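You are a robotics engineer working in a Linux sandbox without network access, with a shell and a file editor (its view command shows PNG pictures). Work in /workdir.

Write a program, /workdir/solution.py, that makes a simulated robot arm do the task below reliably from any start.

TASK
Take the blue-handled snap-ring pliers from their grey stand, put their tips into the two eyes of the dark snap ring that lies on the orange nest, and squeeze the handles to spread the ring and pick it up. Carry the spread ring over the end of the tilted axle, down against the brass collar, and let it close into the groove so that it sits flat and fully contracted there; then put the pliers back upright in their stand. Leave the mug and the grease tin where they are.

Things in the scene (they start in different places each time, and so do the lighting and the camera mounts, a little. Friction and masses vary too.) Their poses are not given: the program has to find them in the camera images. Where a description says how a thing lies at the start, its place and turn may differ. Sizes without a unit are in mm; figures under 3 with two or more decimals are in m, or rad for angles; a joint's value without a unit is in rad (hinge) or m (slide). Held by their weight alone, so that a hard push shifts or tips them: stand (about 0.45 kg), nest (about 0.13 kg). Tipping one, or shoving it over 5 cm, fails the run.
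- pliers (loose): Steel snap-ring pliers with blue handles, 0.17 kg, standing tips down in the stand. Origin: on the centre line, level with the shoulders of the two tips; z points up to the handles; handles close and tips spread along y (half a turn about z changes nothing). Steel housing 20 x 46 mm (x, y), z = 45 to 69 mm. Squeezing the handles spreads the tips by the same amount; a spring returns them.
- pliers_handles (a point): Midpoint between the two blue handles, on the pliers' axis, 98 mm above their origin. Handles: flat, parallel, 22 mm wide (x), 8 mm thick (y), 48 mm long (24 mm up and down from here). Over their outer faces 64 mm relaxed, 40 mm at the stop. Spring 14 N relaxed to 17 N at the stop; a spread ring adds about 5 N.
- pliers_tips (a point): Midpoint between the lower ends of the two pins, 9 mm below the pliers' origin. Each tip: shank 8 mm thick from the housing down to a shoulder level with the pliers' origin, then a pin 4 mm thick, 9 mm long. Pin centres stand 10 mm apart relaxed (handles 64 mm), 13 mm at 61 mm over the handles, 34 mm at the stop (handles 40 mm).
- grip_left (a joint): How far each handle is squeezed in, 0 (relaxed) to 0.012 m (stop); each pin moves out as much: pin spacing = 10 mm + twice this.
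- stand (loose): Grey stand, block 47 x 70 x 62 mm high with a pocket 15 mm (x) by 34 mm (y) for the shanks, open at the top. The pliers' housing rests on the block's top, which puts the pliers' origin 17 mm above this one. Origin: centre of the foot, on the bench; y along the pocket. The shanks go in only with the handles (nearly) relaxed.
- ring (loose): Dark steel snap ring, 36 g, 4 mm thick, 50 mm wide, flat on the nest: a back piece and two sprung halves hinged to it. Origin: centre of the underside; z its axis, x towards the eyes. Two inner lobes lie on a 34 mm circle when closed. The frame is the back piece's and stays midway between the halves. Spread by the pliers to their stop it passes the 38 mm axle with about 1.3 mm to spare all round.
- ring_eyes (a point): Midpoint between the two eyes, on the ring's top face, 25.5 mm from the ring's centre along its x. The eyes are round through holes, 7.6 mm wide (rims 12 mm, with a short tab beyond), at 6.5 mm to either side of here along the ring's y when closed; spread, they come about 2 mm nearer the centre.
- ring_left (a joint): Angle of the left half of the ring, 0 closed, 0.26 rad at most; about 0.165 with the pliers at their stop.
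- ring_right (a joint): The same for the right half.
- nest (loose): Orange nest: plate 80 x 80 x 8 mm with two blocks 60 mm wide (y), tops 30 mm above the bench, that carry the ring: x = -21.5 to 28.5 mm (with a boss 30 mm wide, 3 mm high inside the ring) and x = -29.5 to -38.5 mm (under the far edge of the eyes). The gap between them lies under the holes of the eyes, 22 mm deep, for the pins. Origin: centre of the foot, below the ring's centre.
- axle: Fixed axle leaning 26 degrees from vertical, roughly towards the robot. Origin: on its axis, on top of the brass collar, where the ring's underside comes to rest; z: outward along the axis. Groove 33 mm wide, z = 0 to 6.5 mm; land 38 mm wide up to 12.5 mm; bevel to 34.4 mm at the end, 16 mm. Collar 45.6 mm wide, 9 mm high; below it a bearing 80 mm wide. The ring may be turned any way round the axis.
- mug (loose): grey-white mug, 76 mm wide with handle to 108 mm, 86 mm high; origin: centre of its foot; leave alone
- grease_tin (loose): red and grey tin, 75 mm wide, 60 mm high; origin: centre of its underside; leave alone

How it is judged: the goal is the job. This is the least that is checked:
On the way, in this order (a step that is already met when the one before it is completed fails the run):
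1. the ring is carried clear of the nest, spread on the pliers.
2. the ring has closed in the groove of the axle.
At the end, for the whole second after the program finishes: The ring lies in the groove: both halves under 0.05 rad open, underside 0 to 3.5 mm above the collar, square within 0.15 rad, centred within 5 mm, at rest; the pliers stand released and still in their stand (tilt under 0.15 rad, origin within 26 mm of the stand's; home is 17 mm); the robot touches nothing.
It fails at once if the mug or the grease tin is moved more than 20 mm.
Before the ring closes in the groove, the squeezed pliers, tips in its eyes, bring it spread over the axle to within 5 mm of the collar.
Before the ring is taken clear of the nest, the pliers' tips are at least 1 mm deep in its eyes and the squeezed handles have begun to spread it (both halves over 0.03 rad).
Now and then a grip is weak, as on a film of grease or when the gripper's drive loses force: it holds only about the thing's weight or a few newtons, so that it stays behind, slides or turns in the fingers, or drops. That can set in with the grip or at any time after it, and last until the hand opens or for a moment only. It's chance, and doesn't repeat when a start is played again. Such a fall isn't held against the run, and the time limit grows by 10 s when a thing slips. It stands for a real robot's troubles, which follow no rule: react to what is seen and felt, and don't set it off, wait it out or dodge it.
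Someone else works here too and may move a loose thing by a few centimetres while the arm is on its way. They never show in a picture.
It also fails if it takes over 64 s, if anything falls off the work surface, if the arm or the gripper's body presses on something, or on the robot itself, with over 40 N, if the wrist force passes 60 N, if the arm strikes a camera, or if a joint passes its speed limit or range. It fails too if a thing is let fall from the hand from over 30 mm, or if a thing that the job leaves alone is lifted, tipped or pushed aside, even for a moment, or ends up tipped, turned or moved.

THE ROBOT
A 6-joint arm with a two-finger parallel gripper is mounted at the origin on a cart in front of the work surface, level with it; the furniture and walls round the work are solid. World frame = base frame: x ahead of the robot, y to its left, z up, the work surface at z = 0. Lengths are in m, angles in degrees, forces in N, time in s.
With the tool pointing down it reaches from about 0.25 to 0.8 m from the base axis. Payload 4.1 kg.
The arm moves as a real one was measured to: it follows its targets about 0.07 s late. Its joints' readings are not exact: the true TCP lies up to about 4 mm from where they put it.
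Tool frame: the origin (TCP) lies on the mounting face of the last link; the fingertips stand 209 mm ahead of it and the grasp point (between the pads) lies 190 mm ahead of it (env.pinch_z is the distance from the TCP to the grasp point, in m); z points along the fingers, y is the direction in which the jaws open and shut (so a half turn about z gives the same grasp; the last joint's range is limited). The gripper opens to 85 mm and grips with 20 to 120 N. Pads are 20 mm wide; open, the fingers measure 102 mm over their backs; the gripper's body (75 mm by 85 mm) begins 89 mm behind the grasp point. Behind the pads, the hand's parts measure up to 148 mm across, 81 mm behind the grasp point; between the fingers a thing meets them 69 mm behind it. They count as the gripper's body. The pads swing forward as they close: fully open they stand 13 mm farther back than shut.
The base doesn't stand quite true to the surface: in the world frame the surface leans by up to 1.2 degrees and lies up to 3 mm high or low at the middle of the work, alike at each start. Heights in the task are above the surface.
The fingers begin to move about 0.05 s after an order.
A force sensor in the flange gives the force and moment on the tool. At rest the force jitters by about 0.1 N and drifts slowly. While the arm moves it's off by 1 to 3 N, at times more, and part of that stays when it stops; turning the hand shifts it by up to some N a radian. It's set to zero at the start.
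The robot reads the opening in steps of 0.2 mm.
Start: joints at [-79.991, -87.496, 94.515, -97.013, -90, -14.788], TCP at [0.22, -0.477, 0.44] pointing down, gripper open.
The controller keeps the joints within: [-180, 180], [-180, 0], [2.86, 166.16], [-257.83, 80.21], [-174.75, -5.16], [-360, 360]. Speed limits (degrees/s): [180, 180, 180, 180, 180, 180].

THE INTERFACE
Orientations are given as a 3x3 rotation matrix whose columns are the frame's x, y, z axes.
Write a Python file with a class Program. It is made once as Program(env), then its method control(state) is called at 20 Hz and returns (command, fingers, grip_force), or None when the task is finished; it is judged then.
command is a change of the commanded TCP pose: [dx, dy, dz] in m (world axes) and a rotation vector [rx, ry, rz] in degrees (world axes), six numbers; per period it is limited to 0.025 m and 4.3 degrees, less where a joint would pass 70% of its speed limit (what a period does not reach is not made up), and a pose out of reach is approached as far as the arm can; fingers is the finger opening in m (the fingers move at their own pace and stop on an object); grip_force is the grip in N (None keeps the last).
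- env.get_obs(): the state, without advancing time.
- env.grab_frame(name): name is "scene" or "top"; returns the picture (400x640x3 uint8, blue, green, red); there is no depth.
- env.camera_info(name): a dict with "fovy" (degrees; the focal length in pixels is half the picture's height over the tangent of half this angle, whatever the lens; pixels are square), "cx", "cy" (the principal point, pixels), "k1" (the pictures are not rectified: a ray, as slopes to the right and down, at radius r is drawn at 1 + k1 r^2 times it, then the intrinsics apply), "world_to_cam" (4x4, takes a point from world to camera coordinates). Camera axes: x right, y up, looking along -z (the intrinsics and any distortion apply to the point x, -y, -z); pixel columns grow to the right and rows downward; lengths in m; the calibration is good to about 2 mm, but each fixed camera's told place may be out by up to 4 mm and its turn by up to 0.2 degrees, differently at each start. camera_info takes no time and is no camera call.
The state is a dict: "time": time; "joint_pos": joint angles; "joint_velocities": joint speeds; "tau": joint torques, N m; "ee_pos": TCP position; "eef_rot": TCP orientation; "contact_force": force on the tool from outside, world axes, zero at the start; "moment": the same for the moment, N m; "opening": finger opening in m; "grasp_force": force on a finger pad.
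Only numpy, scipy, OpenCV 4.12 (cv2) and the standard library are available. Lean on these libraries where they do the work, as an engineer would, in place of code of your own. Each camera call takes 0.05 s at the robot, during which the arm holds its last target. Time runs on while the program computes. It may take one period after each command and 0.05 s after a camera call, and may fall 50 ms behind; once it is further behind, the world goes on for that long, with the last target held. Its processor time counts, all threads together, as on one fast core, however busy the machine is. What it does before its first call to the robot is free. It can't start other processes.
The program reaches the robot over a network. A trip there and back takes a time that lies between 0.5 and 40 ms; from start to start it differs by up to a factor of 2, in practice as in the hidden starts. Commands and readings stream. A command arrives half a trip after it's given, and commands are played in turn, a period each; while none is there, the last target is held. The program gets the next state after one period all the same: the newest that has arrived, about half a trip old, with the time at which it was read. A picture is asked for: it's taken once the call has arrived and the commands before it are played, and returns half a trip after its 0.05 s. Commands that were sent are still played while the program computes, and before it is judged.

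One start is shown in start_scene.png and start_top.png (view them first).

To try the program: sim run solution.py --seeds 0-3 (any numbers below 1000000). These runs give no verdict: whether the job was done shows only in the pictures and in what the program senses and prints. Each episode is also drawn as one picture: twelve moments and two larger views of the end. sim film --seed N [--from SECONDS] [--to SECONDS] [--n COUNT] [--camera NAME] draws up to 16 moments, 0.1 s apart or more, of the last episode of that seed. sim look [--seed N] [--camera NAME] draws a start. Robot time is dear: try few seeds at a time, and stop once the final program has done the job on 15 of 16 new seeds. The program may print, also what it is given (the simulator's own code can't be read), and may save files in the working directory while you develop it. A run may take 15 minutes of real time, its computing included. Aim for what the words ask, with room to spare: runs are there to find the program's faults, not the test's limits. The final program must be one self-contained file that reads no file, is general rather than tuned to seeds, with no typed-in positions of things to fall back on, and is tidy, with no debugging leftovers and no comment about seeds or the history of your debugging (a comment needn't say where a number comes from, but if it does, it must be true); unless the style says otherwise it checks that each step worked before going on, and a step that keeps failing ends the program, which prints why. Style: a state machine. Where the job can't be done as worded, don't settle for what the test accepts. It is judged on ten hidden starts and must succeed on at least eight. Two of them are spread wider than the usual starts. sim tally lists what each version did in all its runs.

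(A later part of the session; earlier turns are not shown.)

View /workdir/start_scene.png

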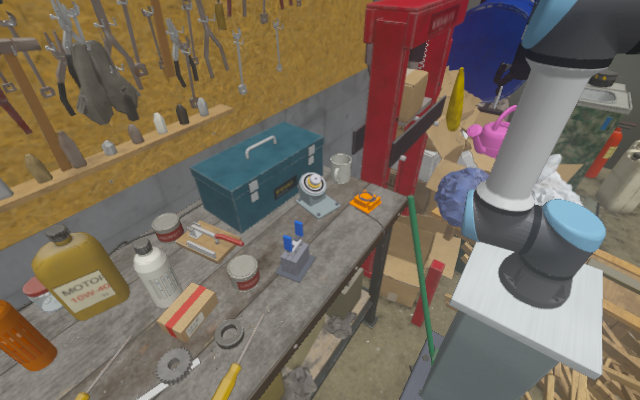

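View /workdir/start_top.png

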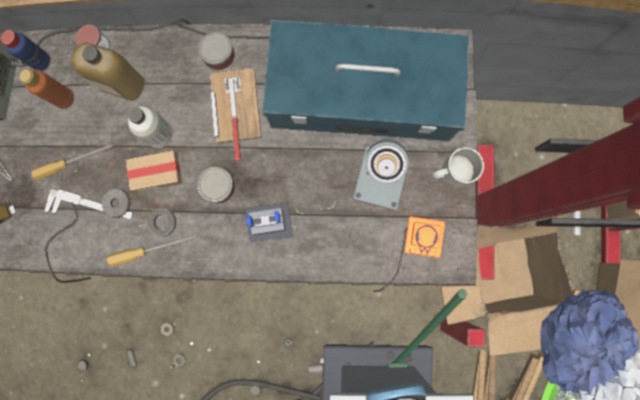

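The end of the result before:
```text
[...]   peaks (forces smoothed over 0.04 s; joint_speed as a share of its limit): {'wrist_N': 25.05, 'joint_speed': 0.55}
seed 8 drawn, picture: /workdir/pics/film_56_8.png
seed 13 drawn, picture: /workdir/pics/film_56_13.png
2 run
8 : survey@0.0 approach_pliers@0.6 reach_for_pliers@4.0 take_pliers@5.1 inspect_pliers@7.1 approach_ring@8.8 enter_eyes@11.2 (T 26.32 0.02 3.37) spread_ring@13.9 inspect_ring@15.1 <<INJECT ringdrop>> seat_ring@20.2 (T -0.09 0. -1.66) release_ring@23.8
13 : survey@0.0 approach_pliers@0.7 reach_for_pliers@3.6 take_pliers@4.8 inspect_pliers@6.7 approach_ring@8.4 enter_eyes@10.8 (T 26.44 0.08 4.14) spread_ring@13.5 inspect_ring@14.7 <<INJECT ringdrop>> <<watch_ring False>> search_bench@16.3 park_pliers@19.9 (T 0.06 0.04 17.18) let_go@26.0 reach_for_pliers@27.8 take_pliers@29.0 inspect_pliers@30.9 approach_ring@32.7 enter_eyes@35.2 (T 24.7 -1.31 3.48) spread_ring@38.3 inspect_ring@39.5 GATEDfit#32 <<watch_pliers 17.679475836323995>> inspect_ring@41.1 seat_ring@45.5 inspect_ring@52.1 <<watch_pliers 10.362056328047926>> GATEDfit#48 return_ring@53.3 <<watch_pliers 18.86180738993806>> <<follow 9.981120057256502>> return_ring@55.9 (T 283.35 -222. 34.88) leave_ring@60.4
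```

```bash
cd /workdir && python3 show.py 8 t | cut -c1-200 | awk '$1>13'; python3 show.py 8 f 15 27 | awk 'NR%3==0' | cut -c1-150; python3 show.py 13 t | cut -c1-200 | awk '$1>19 && $1<53' | grep -v search; python3 show.py 13 f 36 40 | awk 'NR%2==0'; python3 show.py 13 i 29 42
```

View /workdir/pics/film_56_8.png

View /workdir/pics/z.png

```text
 13.9   ADV True [26.32  0.02  3.37  0.   -0.    0.  ] | [-0.63] -> [-0.1] 
 13.9 STATE spread_ring grip[ -0.54  -0.01 -94.81   0.01  -0.07   0.  ]
 15.1 STATE inspect_ring grip[ -0.54  -0.01 -94.81   0.01  -0.07   0.  ] hang[ 0.   0.  -4.2  0.   0.   0. ]
 16.2   = INJECT ringdrop -
 16.9    fit#17 top [-0.2   0.03 -0.05 -0.14 -0.11] sd [0.12 0.24 0.07 0.08 0.16] mis [5.57] 0.03s -> [ 0.15 -0.05  0.01  0.05  0.09] 
 16.9    fit#18 scn [ 0.84  1.1  -0.02  0.21 -0.57] sd [0.18 0.18 0.25 0.31 0.13] mis [4.8] 0.04s -> [-0.68 -0.82  0.04 -0.08  0.44] 
 16.9   = watch_pliers 0 0.80s
 16.9    fit#19 top [ 0.02  2.39 -0.9 ] sd [0.72 0.94 5.01] mis [16.56] 0.02s -> [-0.03 -1.43  1.58] 
 16.9    fit#20 scn [-0.98 -0.92 -2.97] sd [0.49 0.29 1.05] mis [8.86] 0.01s -> [0.65 0.07 1.14] 
 16.9   = watch_ring True 0.69s
 20.2 STATE seat_ring grip[ -0.41  -0.03 -95.09   0.01  -0.21   0.  ] hang[  1.12  -0.    -8.17   0.   -36.86   0.  ]
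 20.2    fit#21 top [-0.2   0.69 -0.04 -0.19  0.4 ] sd [0.07 0.21 0.06 0.09 0.28] mis [7.01] 0.04s -> [ 0.17 -0.52  0.03  0.05 -0.34] 
 20.2    fit#22 scn [ 0.51 -0.01 -0.08 -0.2   0.05] sd [0.27 0.1  0.18 0.13 0.2 ] mis [10.92] 0.02s -> [-0.46 -0.05  0.08  0.1  -0.03] 
 20.2   = watch_pliers 0 0.75s
 23.8   ADV True [-0.09  0.   -1.66  0.    0.01  0.  ]
 23.8 STATE release_ring grip[ -0.38  -0.06 -94.91   0.02  -0.09   0.  ] hang[  1.14   0.    -8.17   0.   -36.92  -0.  ]
inspect_r 15.12 [481.33   1.46 322.29] [ 1.8 -1.6  2. ] [-0.41  0.26 -0.06] 36.0 36.7 39.3
inspect_r 15.27 [481.22   1.56 326.21] [ 3.2  0.9 -4.6] [ 0.05  0.02 -0.04] 36.0 36.7 38.8
inspect_r 15.42 [481.3    1.54 348.19] [ 3.5  0.2 -3.5] [ 0.05  0.   -0.04] 36.0 36.7 38.8
inspect_r 15.57 [481.32   1.54 381.08] [ 2.7  0.7 -2. ] [ 0.04  0.01 -0.03] 36.0 36.7 38.8
inspect_r 15.72 [479.25   4.31 409.55] [ 4.4 -1.3 -0.8] [-0.12 -0.06 -0.04] 36.0 36.7 38.8
inspect_r 15.87 [468.3   19.29 418.77] [ 4.  -2.4 -0.5] [-0.08  0.06 -0.05] 36.0 36.7 38.8
inspect_r 16.02 [449.09  45.62 413.5 ] [ 3.6 -2.  -2.8] [-0.03  0.27 -0.05] 36.0 36.7 38.8
inspect_r 16.17 [425.19  78.35 406.48] [ 5.2 -0.3 -3.6] [ 0.03  0.51 -0.05] 36.0 36.7 38.8
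inspect_r 16.32 [401.   111.33 399.41] [ 3.2 -1.  -2. ] [ 0.05  0.76 -0.03] 36.0 42.9 20.5
inspect_r 16.47 [381.04 138.47 393.58] [ 3.1  2.3 -2.6] [0.03 1.   0.01] 36.0 59.9 14.0
inspect_r 16.62 [369.03 154.75 390.05] [ 3.   1.4 -1.2] [0.03 1.05 0.03] 36.0 59.9 14.5
inspect_r 16.77 [366.35 158.43 389.28] [ 3.4  0.6 -1.3] [-0.12  1.01 -0.04] 36.0 59.9 14.5
inspect_r 16.92 [366.39 158.41 389.29] [ 3.9 -0.  -1.6] [-0.16  0.96 -0.07] 36.0 54.3 17.9
inspect_r 18.13 [364.8  158.03 386.63] [ 3.8  0.3 -0.5] [-0.12  0.94 -0.05] 36.0 36.7 38.8
inspect_r 18.28 [356.13 156.29 371.84] [4.5 0.5 0. ] [-0.14  1.09 -0.06] 36.0 36.7 38.8
inspect_r 18.43 [341.19 153.28 346.28] [ 4.  -1.5 -0.9] [-0.18  1.36 -0.05] 36.0 36.7 38.8
inspect_r 18.58 [323.51 149.71 316.15] [ 4.   0.7 -0.3] [-0.24  1.67 -0.06] 36.0 36.7 38.8
inspect_r 18.73 [307.62 146.47 289.03] [ 2.8 -1.1 -1.4] [-0.28  1.86 -0.05] 36.0 36.7 38.8
inspect_r 18.88 [294.81 143.88 267.54] [ 3.2 -0.  -1.7] [-0.31  2.06 -0.06] 36.0 36.7 38.8
inspect_r 19.03 [290.58 142.95 254.28] [ 1.2 -0.9  0.2] [-0.31  2.03 -0.05] 36.0 36.7 38.8
inspect_r 19.18 [295.49 143.59 242.49] [ 1.9  0.1 -1.4] [-0.32  2.09 -0.06] 36.0 36.7 38.8
inspect_r 19.33 [297.43 143.86 238.34] [ 2.5 -0.  -1. ] [-0.31  2.05 -0.05] 36.0 36.7 38.8
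inspect_r 19.48 [297.4  143.89 238.41] [ 2.2  0.4 -0.5] [-0.31  2.03 -0.06] 36.0 36.7 38.8
inspect_r 19.63 [297.39 143.89 238.44] [ 2.1  0.2 -0.2] [-0.31  2.04 -0.05] 36.0 36.7 38.8
inspect_r 19.78 [297.06 143.83 238.09] [2.5 0.3 0.2] [-0.28  1.93 -0.04] 36.0 36.7 38.8
inspect_r 19.93 [295.13 143.46 235.2 ] [ 2.   0.5 -0.9] [-0.31  2.07 -0.05] 36.0 36.7 38.8
inspect_r 20.08 [295.05 143.48 235.22] [ 2.   0.2 -1.1] [-0.31  2.06 -0.05] 36.0 36.7 38.8
seat_ring 20.23 [295.05 143.48 235.24] [ 1.9  0.1 -0.7] [-0.31  2.05 -0.06] 36.0 36.7 38.8
seat_ring 20.93 [295.1  143.52 233.38] [ 2.3  0.5 -0.7] [-0.31  2.03 -0.05] 36.0 36.7 38.8
seat_ring 21.07 [295.23 143.5  231.3 ] [ 1.8  0.3 -0.8] [-0.31  2.07 -0.05] 36.0 36.7 38.8
seat_ring 21.23 [295.22 143.5  231.3 ] [ 2.1 -0.1 -1. ] [-0.31  2.06 -0.06] 36.0 36.7 38.8
seat_ring 21.38 [295.54 143.55 230.64] [ 2.1  0.3 -0.8] [-0.31  2.05 -0.05] 36.0 36.7 38.8
seat_ring 21.52 [296.12 143.63 229.42] [ 2.3  0.1 -1. ] [-0.32  2.05 -0.06] 36.0 36.7 38.8
seat_ring 21.68 [296.69 143.71 228.22] [ 2.1  0.1 -0.7] [-0.31  2.06 -0.05] 36.0 36.7 38.8
seat_ring 21.82 [297.26 143.79 227.02] [ 2.2  0.4 -1. ] [-0.31  2.06 -0.06] 36.0 36.7 38.8
seat_ring 21.98 [297.83 143.87 225.81] [ 2.1 -0.  -0.8] [-0.32  2.06 -0.05] 36.0 36.7 38.8
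seat_ring 22.12 [298.4  143.95 224.61] [ 1.8 -0.5 -0.4] [-0.31  2.05 -0.05] 36.0 36.7 38.8
seat_ring 22.27 [298.97 144.03 223.43] [ 2.1  0.2 -0.7] [-0.32  2.05 -0.05] 36.0 36.7 38.8
seat_ring 22.43 [299.54 144.11 222.21] [ 2.1  0.1 -0.9] [-0.31  2.05 -0.05] 36.0 36.7 38.8
seat_ring 22.57 [300.11 144.19 221.  ] [ 2.3 -0.1 -0.7] [-0.31  2.05 -0.06] 36.0 36.7 38.8
seat_ring 22.73 [300.68 144.27 219.8 ] [ 1.8 -0.4 -0.5] [-0.31  2.06 -0.05] 36.0 36.7 38.8
seat_ring 22.88 [301.25 144.35 218.6 ] [ 1.8  0.1 -1. ] [-0.31  2.06 -0.06] 36.0 36.7 38.8
seat_ring 23.02 [301.82 144.43 217.4 ] [ 2.2  0.5 -1. ] [-0.31  2.05 -0.05] 36.0 36.7 38.8
seat_ring 23.18 [302.39 144.51 216.2 ] [ 1.9 -0.1 -0.8] [-0.3   2.05 -0.05] 36.0 36.7 38.8
seat_ring 23.32 [302.96 144.59 214.99] [ 1.7 -0.3 -1.1] [-0.31  2.05 -0.05] 36.0 36.7 38.8
seat_ring 23.48 [303.52 144.67 213.82] [-0.1  0.1  1.2] [-0.29  1.9  -0.06] 36.0 36.7 39.3
seat_ring 23.62 [303.75 144.7  213.35] [ 1.  -0.4 -0.3] [-0.32  2.   -0.06] 36.0 36.7 39.0
release_r 23.77 [303.69 144.69 213.53] [ 1.2 -0.3 -0.3] [-0.31  1.98 -0.06] 37.2 36.7 39.0
release_r 23.93 [303.41 144.64 213.65] [ 2.  -0.1 -0.8] [-0.32  2.05 -0.05] 40.8 38.4 21.9
release_r 24.07 [303.78 144.71 213.46] [ 2.2 -0.5 -1. ] [-0.32  2.05 -0.05] 44.4 42.0 20.9
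release_r 24.23 [304.24 144.78 213.22] [ 2.1 -0.2 -0.9] [-0.32  2.05 -0.05] 48.0 45.6 19.9
 19.9    fit#21 scn [ 0.06  0.16 -0.02] sd [0.35 0.31 0.54] mis [28.81] 0.02s -> [-0.05 -0.12  0.02] 
 19.9   = follow 0 0.04s
 19.9    fit#22 top [-0.56  1.65  1.86] sd [0.5 0.5 1.6] mis [17.12] 0.04s -> [ 0.02 -0.02 -0.11] 
 19.9    fit#23 scn [-0.33 -2.13 -0.83] sd [1.13 0.93 3.73] mis [26.26] 0.03s -> [0.13 0.11 0.72] 
 19.9 STATE park_pliers grip[ -1.27  -0.04 -95.77   0.09  -0.01  -0.04] hang[  0.81   0.39  -4.08   0.02 -20.5   -0.25]
 22.1    fit#24 scn [ 0.01  0.05 -0.03 -0.03 -0.23] sd [0.1  0.27 0.15 0.12 0.36] mis [7.98] 0.02s -> [-0.02 -0.05  0.    0.03  0.21] 
 22.1   = watch_pliers 0 0.26s
 22.1    fit#25 scn [ 0.02 -0.42 -0.09] sd [0.12 0.08 0.33] mis [3.48] 0.01s -> [-0.01  0.29  0.06] 
 22.1   = follow 0 0.03s
 24.1   ADV False [ 0.11  0.05 63.81  0.01 -0.03  0.  ]
 25.3   ADV False [ 0.22  0.08 20.75  0.01 -0.04  0.  ]
 26.0   ADV True [ 0.06  0.04 17.18  0.   -0.    0.  ]
 26.0 STATE let_go grip[ -1.26  -0.04 -95.78   0.09  -0.04  -0.04] hang[  0.81   0.39  -4.08   0.02 -20.49  -0.25]
 27.8 STATE reach_for_pliers grip[ -1.26  -0.04 -95.78   0.09  -0.04  -0.04] hang[  0.81   0.39  -4.08   0.02 -20.49  -0.25]
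 27.8    fit#26 scn [ 0.08 -0.29  0.1  -0.08  0.17 -0.2 ] sd [0.16 0.1  0.42 0.1  0.09 0.38] mis [5.94] 0.03s -> [-0.05  0.21 -0.08  0.   -0.02  0.01] 
 27.8   = follow 0 0.06s
 27.8    fit#27 scn [ 0.09 -0.37] sd [0.12 0.3 ] mis [10.03] 0.01s -> [-0.08  0.32] 
 29.0 STATE take_pliers grip[ -1.29  -0.05 -95.71   0.09  -0.04  -0.04] hang[  0.81   0.39  -4.08   0.02 -20.49  -0.25] -> [-0. -0.] 
 30.9    fit#28 scn [ 0.05 -0.11  0.07  0.07 -0.11] sd [0.1  0.27 0.15 0.12 0.37] mis [8.23] 0.03s -> [-0.04  0.1  -0.04 -0.01  0.09] 
 30.9   = watch_pliers 0 0.26s
 30.9 STATE inspect_pliers grip[  0.06   0.01 -94.86  -0.01  -0.03   0.  ] hang[  0.81   0.39  -4.08   0.02 -20.49  -0.25]
 32.7    fit#29 top [-0.23  0.46 -0.22 -0.47  0.04] sd [0.04 0.17 0.05 0.06 0.14] mis [4.67] 0.04s -> [ 0.16 -0.37  0.05  0.03 -0.02] 
 32.7    fit#30 scn [ 0.58 -0.08  0.13 -0.18 -0.22] sd [0.18 0.18 0.31 0.22 0.18] mis [5.64] 0.03s -> [-0.49  0.03 -0.06  0.07  0.16] 
 32.7   = watch_pliers 0 0.64s
 32.7 STATE approach_ring grip[  0.58  -0.06 -94.66   0.03  -0.07   0.  ] hang[  0.81   0.4   -4.08   0.03 -20.49  -0.26]
 35.2    fit#31 scn [ 0.14  0.26  0.71  0.52 -0.73] sd [0.13 0.24 0.1  0.11 0.16] mis [8.53] 0.03s -> [ 0.1  -0.04 -0.32 -0.18  0.54] 
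 35.2   = watch_pliers 0 0.28s
 35.2 STATE enter_eyes grip[  0.83   0.04 -94.53  -0.01  -0.27  -0.  ] hang[  0.81   0.39  -4.07   0.02 -20.49  -0.25]
 38.3   ADV True [24.7  -1.31  3.48 -0.01  0.14 -0.02] | [-0.52] -> [-0.01] 
 38.3 STATE spread_ring grip[  0.83   0.04 -94.52  -0.01  -0.27  -0.  ] hang[  0.81   0.39  -4.07   0.02 -20.49  -0.25]
 39.5 STATE inspect_ring grip[  0.83   0.04 -94.52  -0.01  -0.27  -0.  ] hang[ 0.   0.  -4.2  0.   0.   0. ]
 41.1    fit#32 top [ 0.11 -0.04 -0.68 -3.09 -1.93] sd [0.33 0.67 0.48 0.34 0.56] mis [15.07] 0.03s -> [-0.11  0.04  0.68  3.09  1.93] GATED
 41.1    fit#33 top [0.14 0.   0.39 1.27 0.82] sd [0.3  0.61 0.38 0.34 0.48] mis [14.02] 0.03s -> [-0.1   0.04 -0.13 -0.24 -0.43] 
 41.1    fit#34 scn [-0.56 -0.4  -0.13  3.67 -1.15] sd [0.53 0.72 0.93 1.32 1.46] mis [13.52] 0.03s -> [ 0.54  0.42  0.18 -2.31  1.08] 
 41.1   = watch_pliers 17.679475836323995 1.23s
 41.1    fit#35 top [0.53 0.39 1.74] sd [0.17 0.33 1.24] mis [7.36] 0.02s -> [-0.12 -0.23 -0.93] 
 41.1    fit#36 scn [ 1.31  2.14 -8.08] sd [1.04 1.22 4.4 ] mis [16.46] 0.02s -> [-1.16 -0.99  8.1 ] 
 41.1   = watch_ring True 0.60s
 41.1 STATE inspect_ring grip[  8.94   0.27 -85.51  -0.03  -6.63  -0.03] hang[-1.04  0.3  -2.87 -0.03  9.8  -0.19]
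 43.4    fit#37 top [ 0.11  0.25 -0.24 -1.72 -1.87] sd [0.2  0.47 0.32 0.26 0.4 ] mis [12.69] 0.04s -> [-0.1  -0.26  0.05  0.88  1.34] 
 43.4    fit#38 scn [-0.49 -0.85  0.37  1.02  0.99] sd [0.61 0.62 0.97 1.18 1.26] mis [10.69] 0.03s -> [ 0.47  0.82 -0.35 -0.76 -0.96] 
 43.4   = watch_pliers 0 0.89s
 43.4    fit#39 top [-0.04  0.47 -3.71] sd [0.19 0.25 1.02] mis [9.24] 0.02s -> [ 0.05 -0.13  2.27] 
 43.4    fit#40 scn [ 1.4   0.56 -5.7 ] sd [0.71 0.91 3.75] mis [21.77] 0.02s -> [-1.28 -0.3   5.57] 
 43.4   = watch_ring True 0.36s
 45.5 STATE seat_ring grip[  9.73   0.29 -83.55  -0.03  -7.53  -0.03] hang[-1.51  0.28 -3.19 -0.03  6.94 -0.18]
 45.5    fit#41 top [-0.12 -0.05  0.53  1.51  0.97] sd [0.69 1.34 0.56 0.39 0.47] mis [19.9] 0.03s -> [ 0.12  0.11 -0.45 -1.06 -0.86] 
 45.5    fit#42 scn [-0.1  -1.    1.53  1.27  1.78] sd [0.87 1.58 0.92 0.87 1.08] mis [23.31] 0.03s -> [ 0.11  1.   -1.5  -0.99 -1.74] 
 45.5   = watch_pliers 0 0.82s
 50.0   ADV False [  3.91   0.4  -10.14   0.01  -0.04   0.01]
 52.1 STATE inspect_ring grip[  8.95   0.36 -83.16  -0.05  -7.33  -0.03] hang[-1.1   0.26 -3.23 -0.03  6.92 -0.16]
enter_eye 36.05 [449.35 377.25 296.17] [ 0.9 -7.5 22.3] [-2.11  0.16  0.06] 59.9 60.1 16.1
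enter_eye 36.15 [449.37 377.25 295.96] [ 1.  -7.4 23.1] [-2.11  0.07  0.06] 59.9 60.1 16.2
enter_eye 36.25 [449.39 377.22 295.19] [ 1.1 -6.8 23. ] [-2.08  0.03  0.05] 59.9 60.1 16.2
enter_eye 36.35 [449.42 377.21 294.41] [ 1.2 -7.1 22.8] [-2.07  0.03  0.04] 59.9 60.1 16.2
enter_eye 36.45 [449.45 377.21 293.62] [ 1.8 -7.3 23. ] [-2.07  0.03  0.05] 59.9 60.1 16.3
enter_eye 36.55 [449.49 377.2  292.84] [ 1.5 -7.5 22.7] [-2.07  0.03  0.04] 59.9 60.1 16.3
enter_eye 36.65 [449.52 377.21 292.05] [ 0.9 -6.8 23.1] [-2.05  0.03  0.05] 59.9 60.1 16.4
enter_eye 36.75 [449.56 377.22 291.28] [ 0.5 -7.  23.1] [-2.04  0.03  0.05] 59.9 60.1 16.4
enter_eye 36.85 [449.6  377.23 290.49] [ 1.  -7.3 23.2] [-2.02  0.03  0.05] 59.9 60.1 16.5
enter_eye 36.95 [449.64 377.25 289.71] [ 0.7 -6.7 22.9] [-2.    0.02  0.05] 59.9 60.1 16.5
enter_eye 37.05 [449.69 377.27 288.92] [ 0.7 -7.1 23.5] [-2.    0.03  0.05] 59.9 60.1 16.6
enter_eye 37.15 [449.73 377.3  288.14] [ 1.3 -7.1 23.3] [-1.97  0.02  0.05] 59.9 60.1 16.6
enter_eye 37.25 [449.77 377.32 287.31] [ 0.3 -7.7 22.5] [-2.11  0.12  0.04] 59.9 60.1 15.7
enter_eye 37.35 [449.41 377.54 285.13] [ 0.7 -3.1  9.6] [-0.52  0.03  0.05] 59.9 60.1 15.0
enter_eye 37.45 [449.6  377.92 284.77] [-0.5 -6.5 16.6] [-1.77  0.45  0.03] 59.9 60.1 15.6
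enter_eye 37.55 [449.65 378.19 284.4 ] [-0.  -6.8 20.8] [-2.02  0.32  0.05] 59.9 60.1 16.0
enter_eye 37.65 [449.67 378.25 283.99] [ 1.1 -7.4 23.1] [-2.03  0.03  0.06] 59.9 60.1 16.1
enter_eye 37.75 [449.72 378.25 283.37] [ 1.3 -6.9 23.2] [-1.94 -0.08  0.06] 59.9 60.1 16.0
enter_eye 37.85 [449.8  378.3  282.62] [ 1.1 -6.8 24.1] [-1.92 -0.06  0.06] 59.9 60.1 16.3
enter_eye 37.95 [449.9  378.37 281.85] [ 0.9 -6.7 24.2] [-1.92 -0.06  0.06] 59.9 60.1 16.3
enter_eye 38.05 [450.02 378.43 281.4 ] [ 1.6 -7.2 24.9] [-2.1  -0.06  0.06] 59.9 60.1 15.9
enter_eye 38.15 [449.88 378.46 281.97] [ 2.3 -4.6  6.5] [-1.1  -0.36  0.07] 59.9 60.1 14.6
enter_eye 38.25 [449.86 378.49 282.23] [ 2.6 -4.8  8.5] [-1.23 -0.45  0.07] 59.9 60.1 15.1
spread_ri 38.35 [449.87 378.49 282.28] [ 2.5 -4.9  7.8] [-1.19 -0.46  0.06] 57.5 60.1 15.0
spread_ri 38.45 [449.79 378.59 282.81] [ 2.  -4.1  6.3] [-0.73 -0.23  0.03] 55.1 57.7 13.2
spread_ri 38.55 [449.78 378.67 283.35] [ 2.2 -2.5  6. ] [-0.24 -0.33  0.05] 52.7 55.6 17.7
spread_ri 38.65 [449.78 378.66 283.82] [ 2.3 -1.1  5.5] [ 0.06 -0.35 -0.01] 50.3 53.0 16.8
spread_ri 38.75 [449.82 378.56 284.27] [ 2.5 -4.8  7.1] [-1.06 -0.39  0.05] 48.0 50.7 19.0
spread_ri 38.85 [449.82 378.62 284.69] [ 2.8 -3.   6. ] [-0.44 -0.53  0.05] 45.6 48.3 18.8
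spread_ri 38.95 [449.83 378.62 285.09] [ 2.9 -1.9  5.1] [-0.15 -0.61  0.01] 43.2 46.0 19.4
spread_ri 39.05 [449.85 378.69 285.5 ] [ 3.6 -2.4  5.4] [-0.13 -0.89  0.03] 40.8 44.2 53.3
spread_ri 39.15 [449.85 378.68 285.69] [ 3.9 -2.   3.6] [-0.08 -1.04  0.05] 38.4 44.0 60.2
spread_ri 39.25 [449.82 378.69 285.83] [ 3.8 -2.1  2.2] [ 0.03 -1.01  0.04] 36.0 44.0 60.5
spread_ri 39.35 [449.76 378.71 285.9 ] [ 3.7 -1.5  0.6] [ 0.07 -0.84  0.05] 36.0 44.0 60.7
spread_ri 39.45 [449.73 378.71 285.9 ] [ 3.2 -1.7  0.7] [ 0.09 -0.79  0.06] 36.0 43.8 60.7
inspect_r 39.55 [449.71 378.7  286.  ] [ 2.4 -2.  -1.2] [ 0.05 -0.5   0.07] 36.0 43.8 60.9
inspect_r 39.65 [449.53 378.66 289.78] [ 1.6 -1.6 -4.4] [-0.02 -0.22  0.05] 36.0 43.8 61.1
inspect_r 39.75 [449.56 378.67 302.97] [ 0.5 -0.6 -3.8] [ 0.03 -0.25  0.05] 36.0 43.8 61.1
inspect_r 39.85 [449.56 378.73 323.89] [ 0.3 -1.  -4.3] [0.04 0.01 0.04] 36.0 43.8 61.1
inspect_r 39.95 [449.57 378.76 349.15] [ 0.8 -1.2 -1.4] [ 0.04 -0.    0.05] 36.0 43.8 61.1
```

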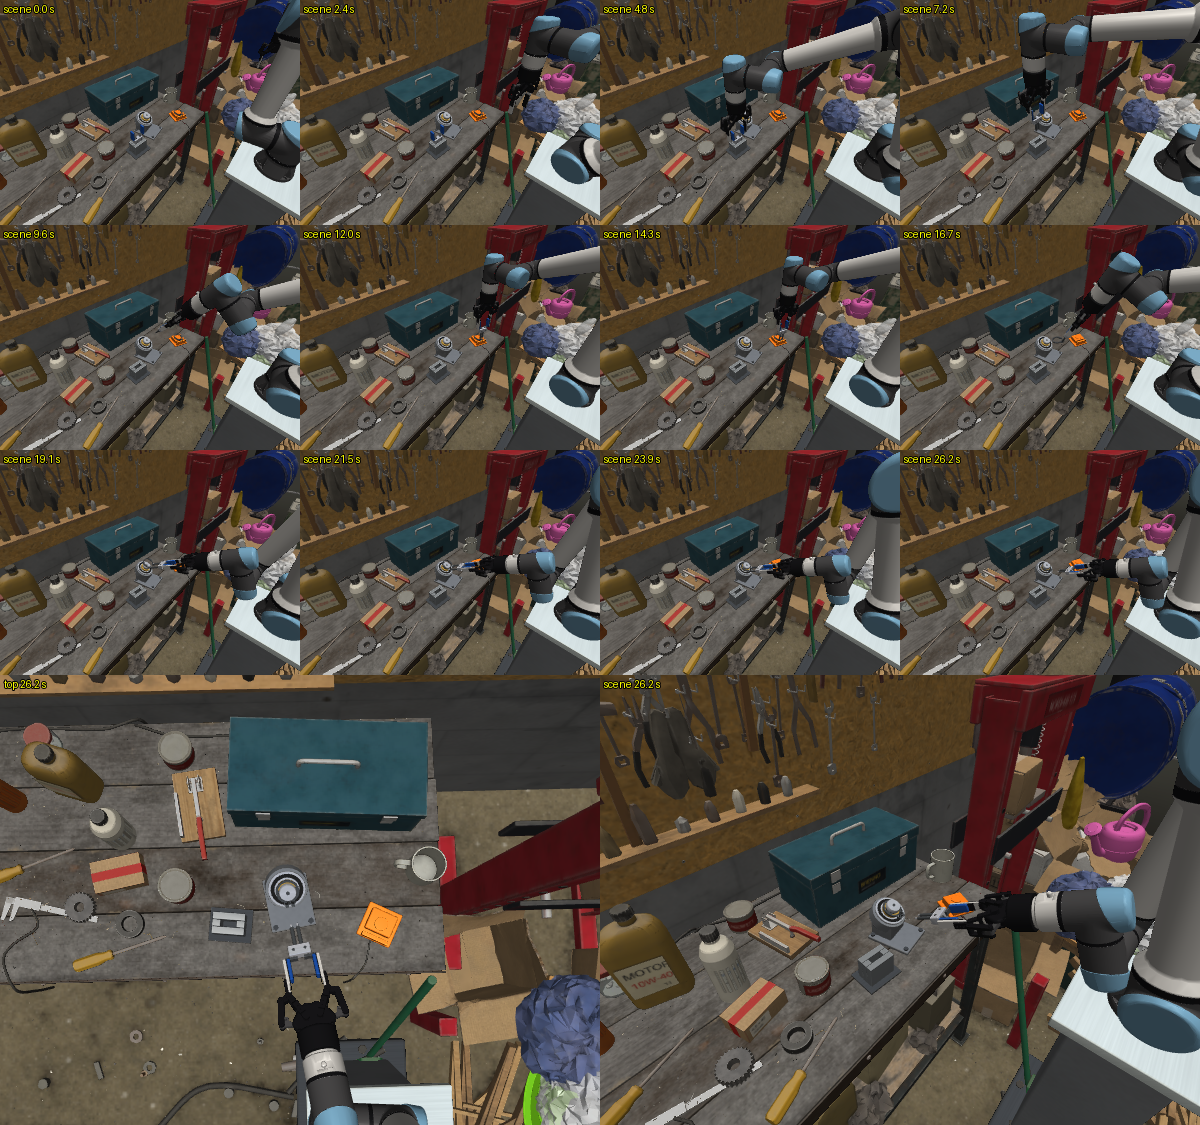

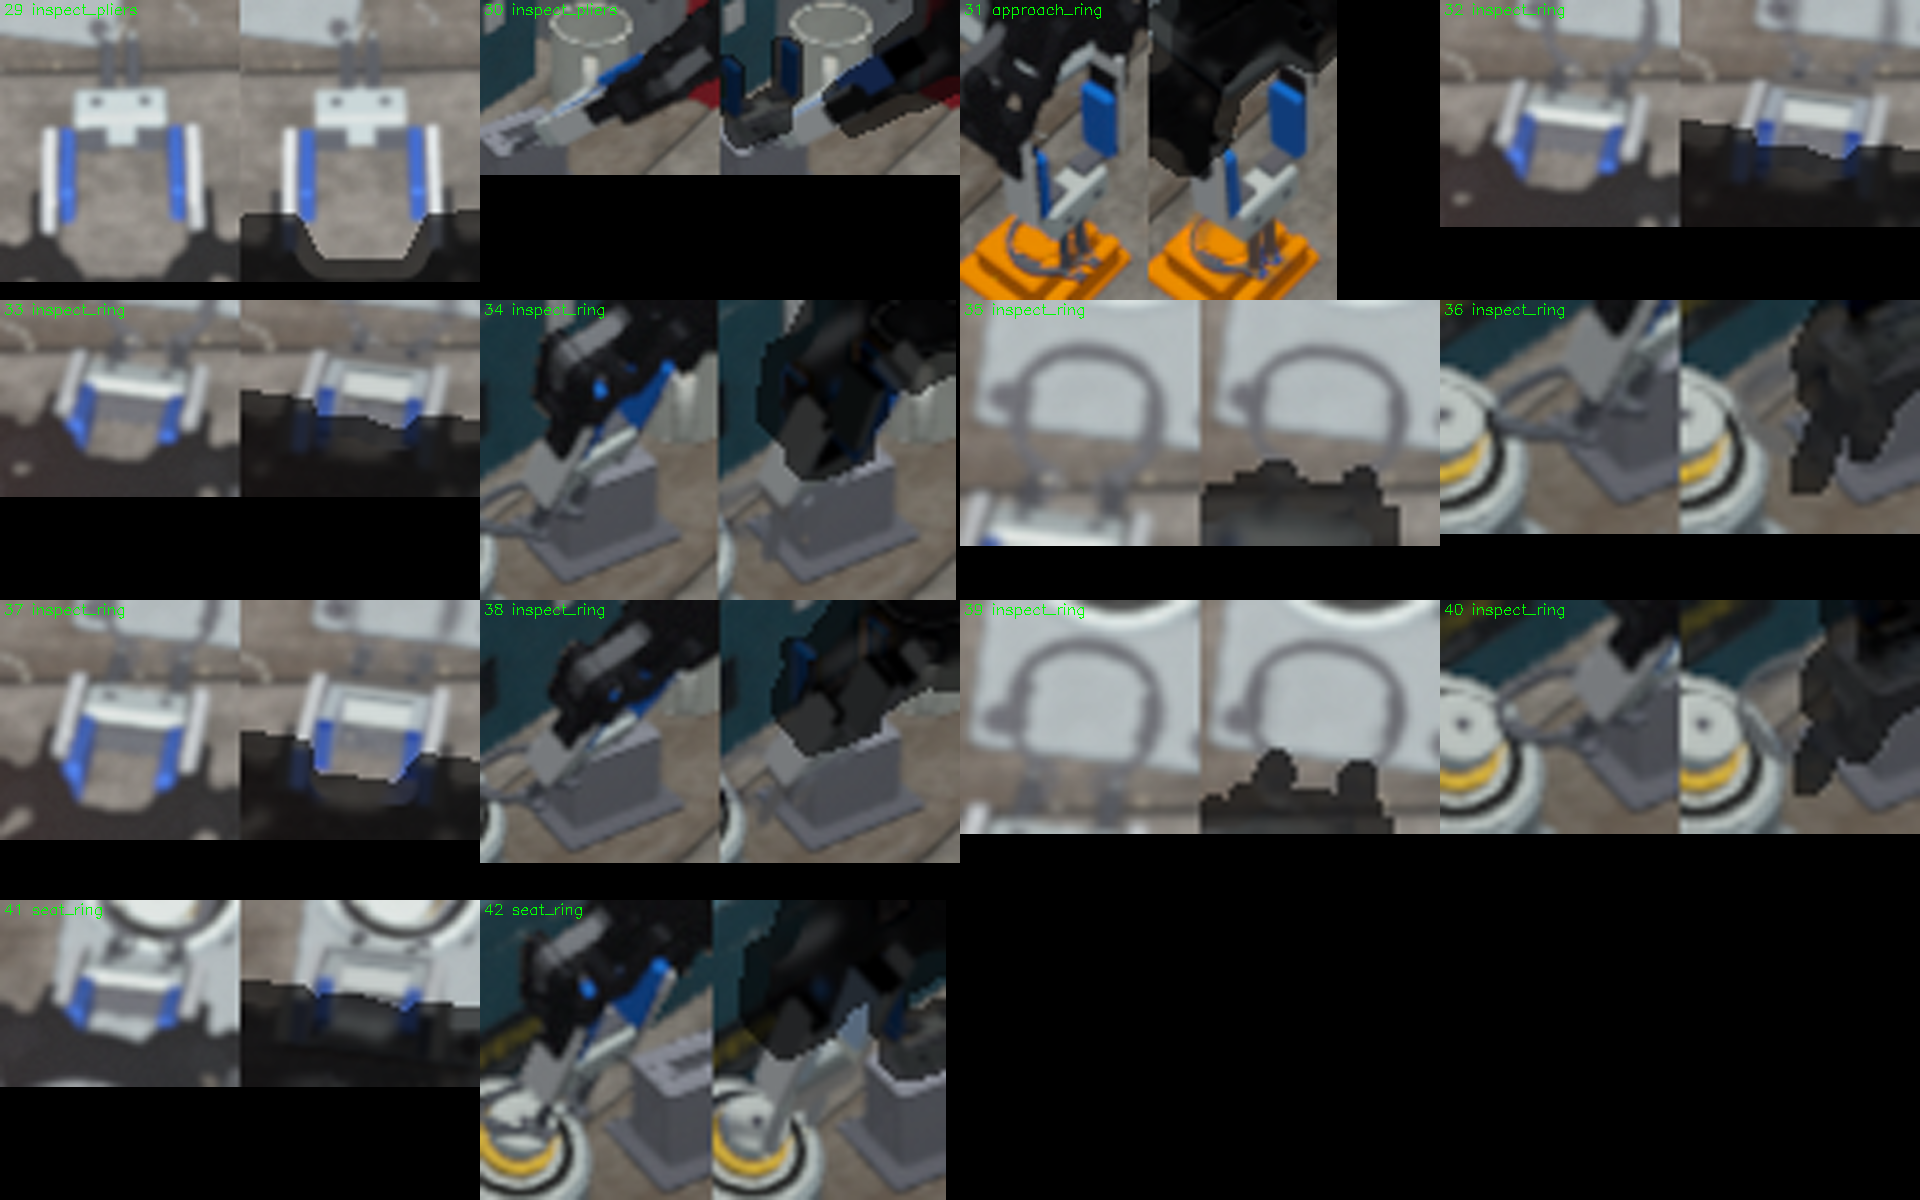

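```bash
cd /workdir && cat off.py && python3 - <<'E'
from ed import *
between('''    def locate_ring(self):''','''    def pliers_are_parked''','''    def locate_ring(self):
        """Find the ring anew, on the nest or lying flat elsewhere."""
        self.ring_disturbed = True
        self.follow_empty_nest()
        try:
            found = self.find("ring", ["top"], dull, RING_PROBES, 20, self.belief["nest"] @ shift(z=NEST_HEIGHT),
                              (6, 6), [0], twist=180, step=3)
        except Failure:
            self.locate_fallen_ring()
            return
        self.ring_on_nest = True
        self.belief.reset("ring", inv(self.belief["nest"]) @ found, doubt((3, 3, 1), (0, 0, 10)))
        for view in VIEWS:
            self.learn(self.sight(view, self.nest_bodies()), gate=5)

    def locate_fallen_ring(self):
        backdrop = self.backdrop("top")
        found = self.find("ring", ["top"], lambda picture: grey(backdrop - picture).clip(0, 20),
                          RING_PROBES, 8, *WHOLE_BENCH, [0], twist=180, step=3)
        self.ring_on_nest = False
        self.belief.reset("ring", found @ shift(z=4), doubt((5, 5, 6), (0, 0, 10)))
        body = Body(ring_shape(0), self.lying_ring, 2, [Z])
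        for view in VIEWS:
            self.learn(self.sight(view, [body], on_backdrop=True, blurs=WIDE_BLURS))
        if np.abs(offset(self.nest(), self.lying_ring())[:2]).max() < 45:
            raise Failure("the ring lies askew against the nest")

''')
edit('''FALLEN_RING_PROBES = probes((circle(23, 16)[1:], 2, 1), ([(32, -6.5), (32, 6.5), (3, -20), (3, 20)], 2, 0.3),
                            (circle(12''','''RING_PROBES = probes((circle(23, 16)[1:], 2, 1), ([(32, -6.5), (32, 6.5), (3, -20), (3, 20)], 2, 0.3),
                     (circle(12''',
'''def blue(colour):''','''def dull(colour):
    return -orange(colour)


def blue(colour):''',
'''            self.place_ring(play=0.7)

    def place_ring(self, play):
        self.ring_on_nest = True
        self.belief.reset("ring", shift(z=NEST_HEIGHT), doubt((play, play, 0), (0, 0, 3 * play)))
''','''            seat = self.belief["ring"] if self.ring_disturbed else shift(z=NEST_HEIGHT)
            self.belief.reset("ring", seat, doubt((0.7, 0.7, 0), (0, 0, 2.1)))
''',
'''        if slipped:
            return self.after_slip_with_ring()
''','''        if slipped:
            return self.after_slip_with_ring()
        if norm(rotvec_of(inv(world.pads()) @ world.held_ring())) > self.ASKEW:
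            return self.return_ring
''',
'''    # Where to try''','''    ASKEW = 18 * DEG  # the arm has no room at the axle to make up for a ring that hangs more askew
    # Where to try''',
'''        world = self.world
        yield from self.travel(self.ring_over(world.nest(), NEST_HEIGHT + 70))''','''        world = self.world
        world.note_pickup(self.depth)  # the nest will level a drooping ring
        yield from self.travel(self.ring_over(world.nest(), NEST_HEIGHT + 70))''',
'''NEST_HEIGHT + 25))
        yield from self.arm.advance(40,''','''NEST_HEIGHT + 35))
        yield from self.arm.advance(50,''',
'''(1 - np.cos(np.pi * phase)) / 2)
            yield
''','''(1 - np.cos(np.pi * phase)) / 2)
            yield
            lead = (self.target - self.tcp)[:3, 3]
            if -self.wrenches[-1][:3] @ lead > BUMP_FORCE * max(norm(lead), MM):
                raise Failure("the hand has run into something")
''',
'''GRIP_HEIGHT =''','''BUMP_FORCE = 20.0
GRIP_HEIGHT =''')
E
```

```text
import pickle,sys,numpy as np,cv2
import solution as S
from solution import *
np.set_printoptions(precision=2,suppress=True,linewidth=200)
class Env:
    pinch_z=.1897
    def __init__(s,d): s.d=d
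    def get_obs(s): return s.d['st']
    def camera_info(s,n): return s.d[n][0]
    def grab_frame(s,n): return s.d[n][1][0]
def run(i,pre=None):
    e=Env(pickle.load(open(f'data/s{i}.pkl','rb')));w=World(e,Arm(e));R=[]
    if pre:pre(w)
    l=w.learn;w.learn=lambda s,gate=np.inf:(R.append(s),l(s,gate))[1]
    w.survey();return w,R
six=lambda T:np.r_[T[:3,3]*1e3,rotvec_of(T)/DEG]
if __name__=='__main__':
  for i in range(8):
    w,R=run(i);b=w.belief
    print(i,'bench',six(b['bench'])[2:5],'parked',six(b['parked'])[[0,1,5]],'ring',six(b['ring'])[[0,1,5]],'mz',six(b['mount'])[2:3],np.array([r.misfit for r in R]))
    for r in R[3:]:print('     ',r.residual())
  for bl in(.3,.45,.6,.75,.9,1.05):
    def pre(w):
        for c in w.cameras.values():c.blur=bl
    print(bl,np.array([r.misfit for r in run(2,pre)[1]]))
  # channel offsets
  for n in('top','scene'):
    im=w.pictures[n]
    for (u,v) in((150,300),(250,220),(400,220),(300,330)):
        p=im[v-32:v+32,u-32:u+32].astype(float);g=[np.hypot(*np.gradient(p[...,k])) for k in range(3)]
        print(n,u,v,[np.round(cv2.phaseCorrelate(g[1],g[k])[0],2) for k in(0,2)])
```

```bash
cd /workdir && cat > t11.py <<'E'
import pickle,numpy as np
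from solution import *
np.set_printoptions(precision=1,suppress=True,linewidth=200)
six=lambda T:np.r_[T[:3,3]*1e3,rotvec_of(T)/DEG]
class Env:
    pinch_z=.1897
    def __init__(s,L): s.L=L;s.p=L['pics'][0]
    def get_obs(s): return s.p[1]
    def camera_info(s,n): return s.L['info'][n]
    def grab_frame(s,n): return s.p[2][n]
for seed in range(21):
    L=pickle.load(open(f'data/r{seed}.pkl','rb'));e=Env(L)
    print(seed,'Fmax %.1f'%max(norm(l[1]['contact_force']) for l in L['log']),end=' ')
    for p in L['pics']:
        if p[0] not in('survey','search_bench','end'):continue
        e.p=L['pics'][0];w=World(e,Arm(e));w.survey();w.belief.reset('grip',shift(z=-95),doubt());w.note_pickup(4)
        e.p=p;w.arm.read(p[1]);w.photograph(*VIEWS);sc=[];se=w.search
        w.search=lambda *a:(r:=se(*a),sc.append(r[0]))[0]
        try:w.locate_ring();o=six(w.belief['ring'])[[0,1,2,5]]
        except Failure as f:o='F'
        print('|',p[0][:3],np.array(sc[3::2]),o,end=' ')
    print()
E
python3 t11.py
```

```text
0 Fmax 12.4 | sur [20.8] [-0.1  0.4 30.2 -2.7] | end [11.8 15.6] [117.   32.3   3.5 164.4] 
1 Fmax 9.0 | sur [53.7] [ 0.2 -0.2 30.3  1. ] | end [10.6 17.3] [ -16.   -40.8    1.6 -165.1] 
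2 Fmax 3.9 | sur [27.7] [ 0.   0.7 30.4 -0.4] | sea [25.6] [ 0.   0.7 30.4 -0.5] | end [25.6] [-0.   0.7 30.4 -0.4] 
3 Fmax 6.7 | sur [20.  0.] F 
4 Fmax 7.5 | sur [17.  0.] F | end [12.4 16.2] [127.5 -12.1  -1.1 -15.5] 
5 Fmax 10.5 | sur [12.1  0. ] F | end [13.5 16.2] [ 59.  -24.7  11.9 170.4] 
6 Fmax 10.2 | sur [27.2] [ 0.2  0.  30.3  0.6] | end [12.1 16.2] [111.3 -24.7   5.1 176.9] 
7 Fmax 14.6 | sur [12.5  0. ] F | sea [14.3 12.6] F 
8 Fmax 6.6 | sur [18.2  0. ] F 
9 Fmax 8.8 | sur [10.8  0. ] F | end [13.9 16.2] [129.6 -27.8  -2.1  16. ] 
10 Fmax 8.7 | sur [40.8] [ 0.  -0.1 30.3 -1.3] | end [11.1 15.6] [132.8 -42.6  -1.2  -6.4] 
11 Fmax 9.5 | sur [62.6] [ 0.1  0.6 30.1  2.5] | end [12.9 15.3] [ 70.6  34.4   2.7 164.8] 
12 Fmax 10.6 | sur [11.2  0. ] F | sea [11.  6.] F | end [13.1 16.7] [ 41.7   6.8   2.3 167.2] 
13 Fmax 26.0 | sur [31.7] [ 0.  -0.1 30.1 -0.9] | sea [29.9] [ 4.5  1.  30.3 -0.7] 
14 Fmax 7.7 | sur [37.5] [-0.1 -0.3 30.2  0.2] | sea [35.] [ 0.1 -0.6 30.1  0.2] | end [11.1 14.9] [ 131.3  -15.1   -1.4 -168.9] 
15 Fmax 9.0 | sur [10.8  0. ] F | end [ 0.  15.2] [105.5 -33.6   0.6  -3. ] 
16 Fmax 11.2 | sur [11.7  0. ] F | end [13.8 15.5] [  11.  -109.    -1.8  112.9] 
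17 Fmax 10.6 | sur [55.5] [ 0.2  0.1 30.4 -2. ] | end [14.2 16.1] [126.6 -45.   -1.8   1.2] 
18 Fmax 10.0 | sur [48.8] [-0.2  0.1 30.3 -1.4] | end [10.5 15.9] [ 95.3  24.9   6.8 167. ] 
19 Fmax 10.6 | sur [36.2] [-0.1  0.  30.3 -2.6] | end [12.2 15.7] [102.9  35.3   1.1 168.7] 
20 Fmax 10.6 | sur [56.5] [-0.2 -0.6 30.2 -0.5] | end [10.9 15.8] [  29.   -10.2    4.  -166.7]
```

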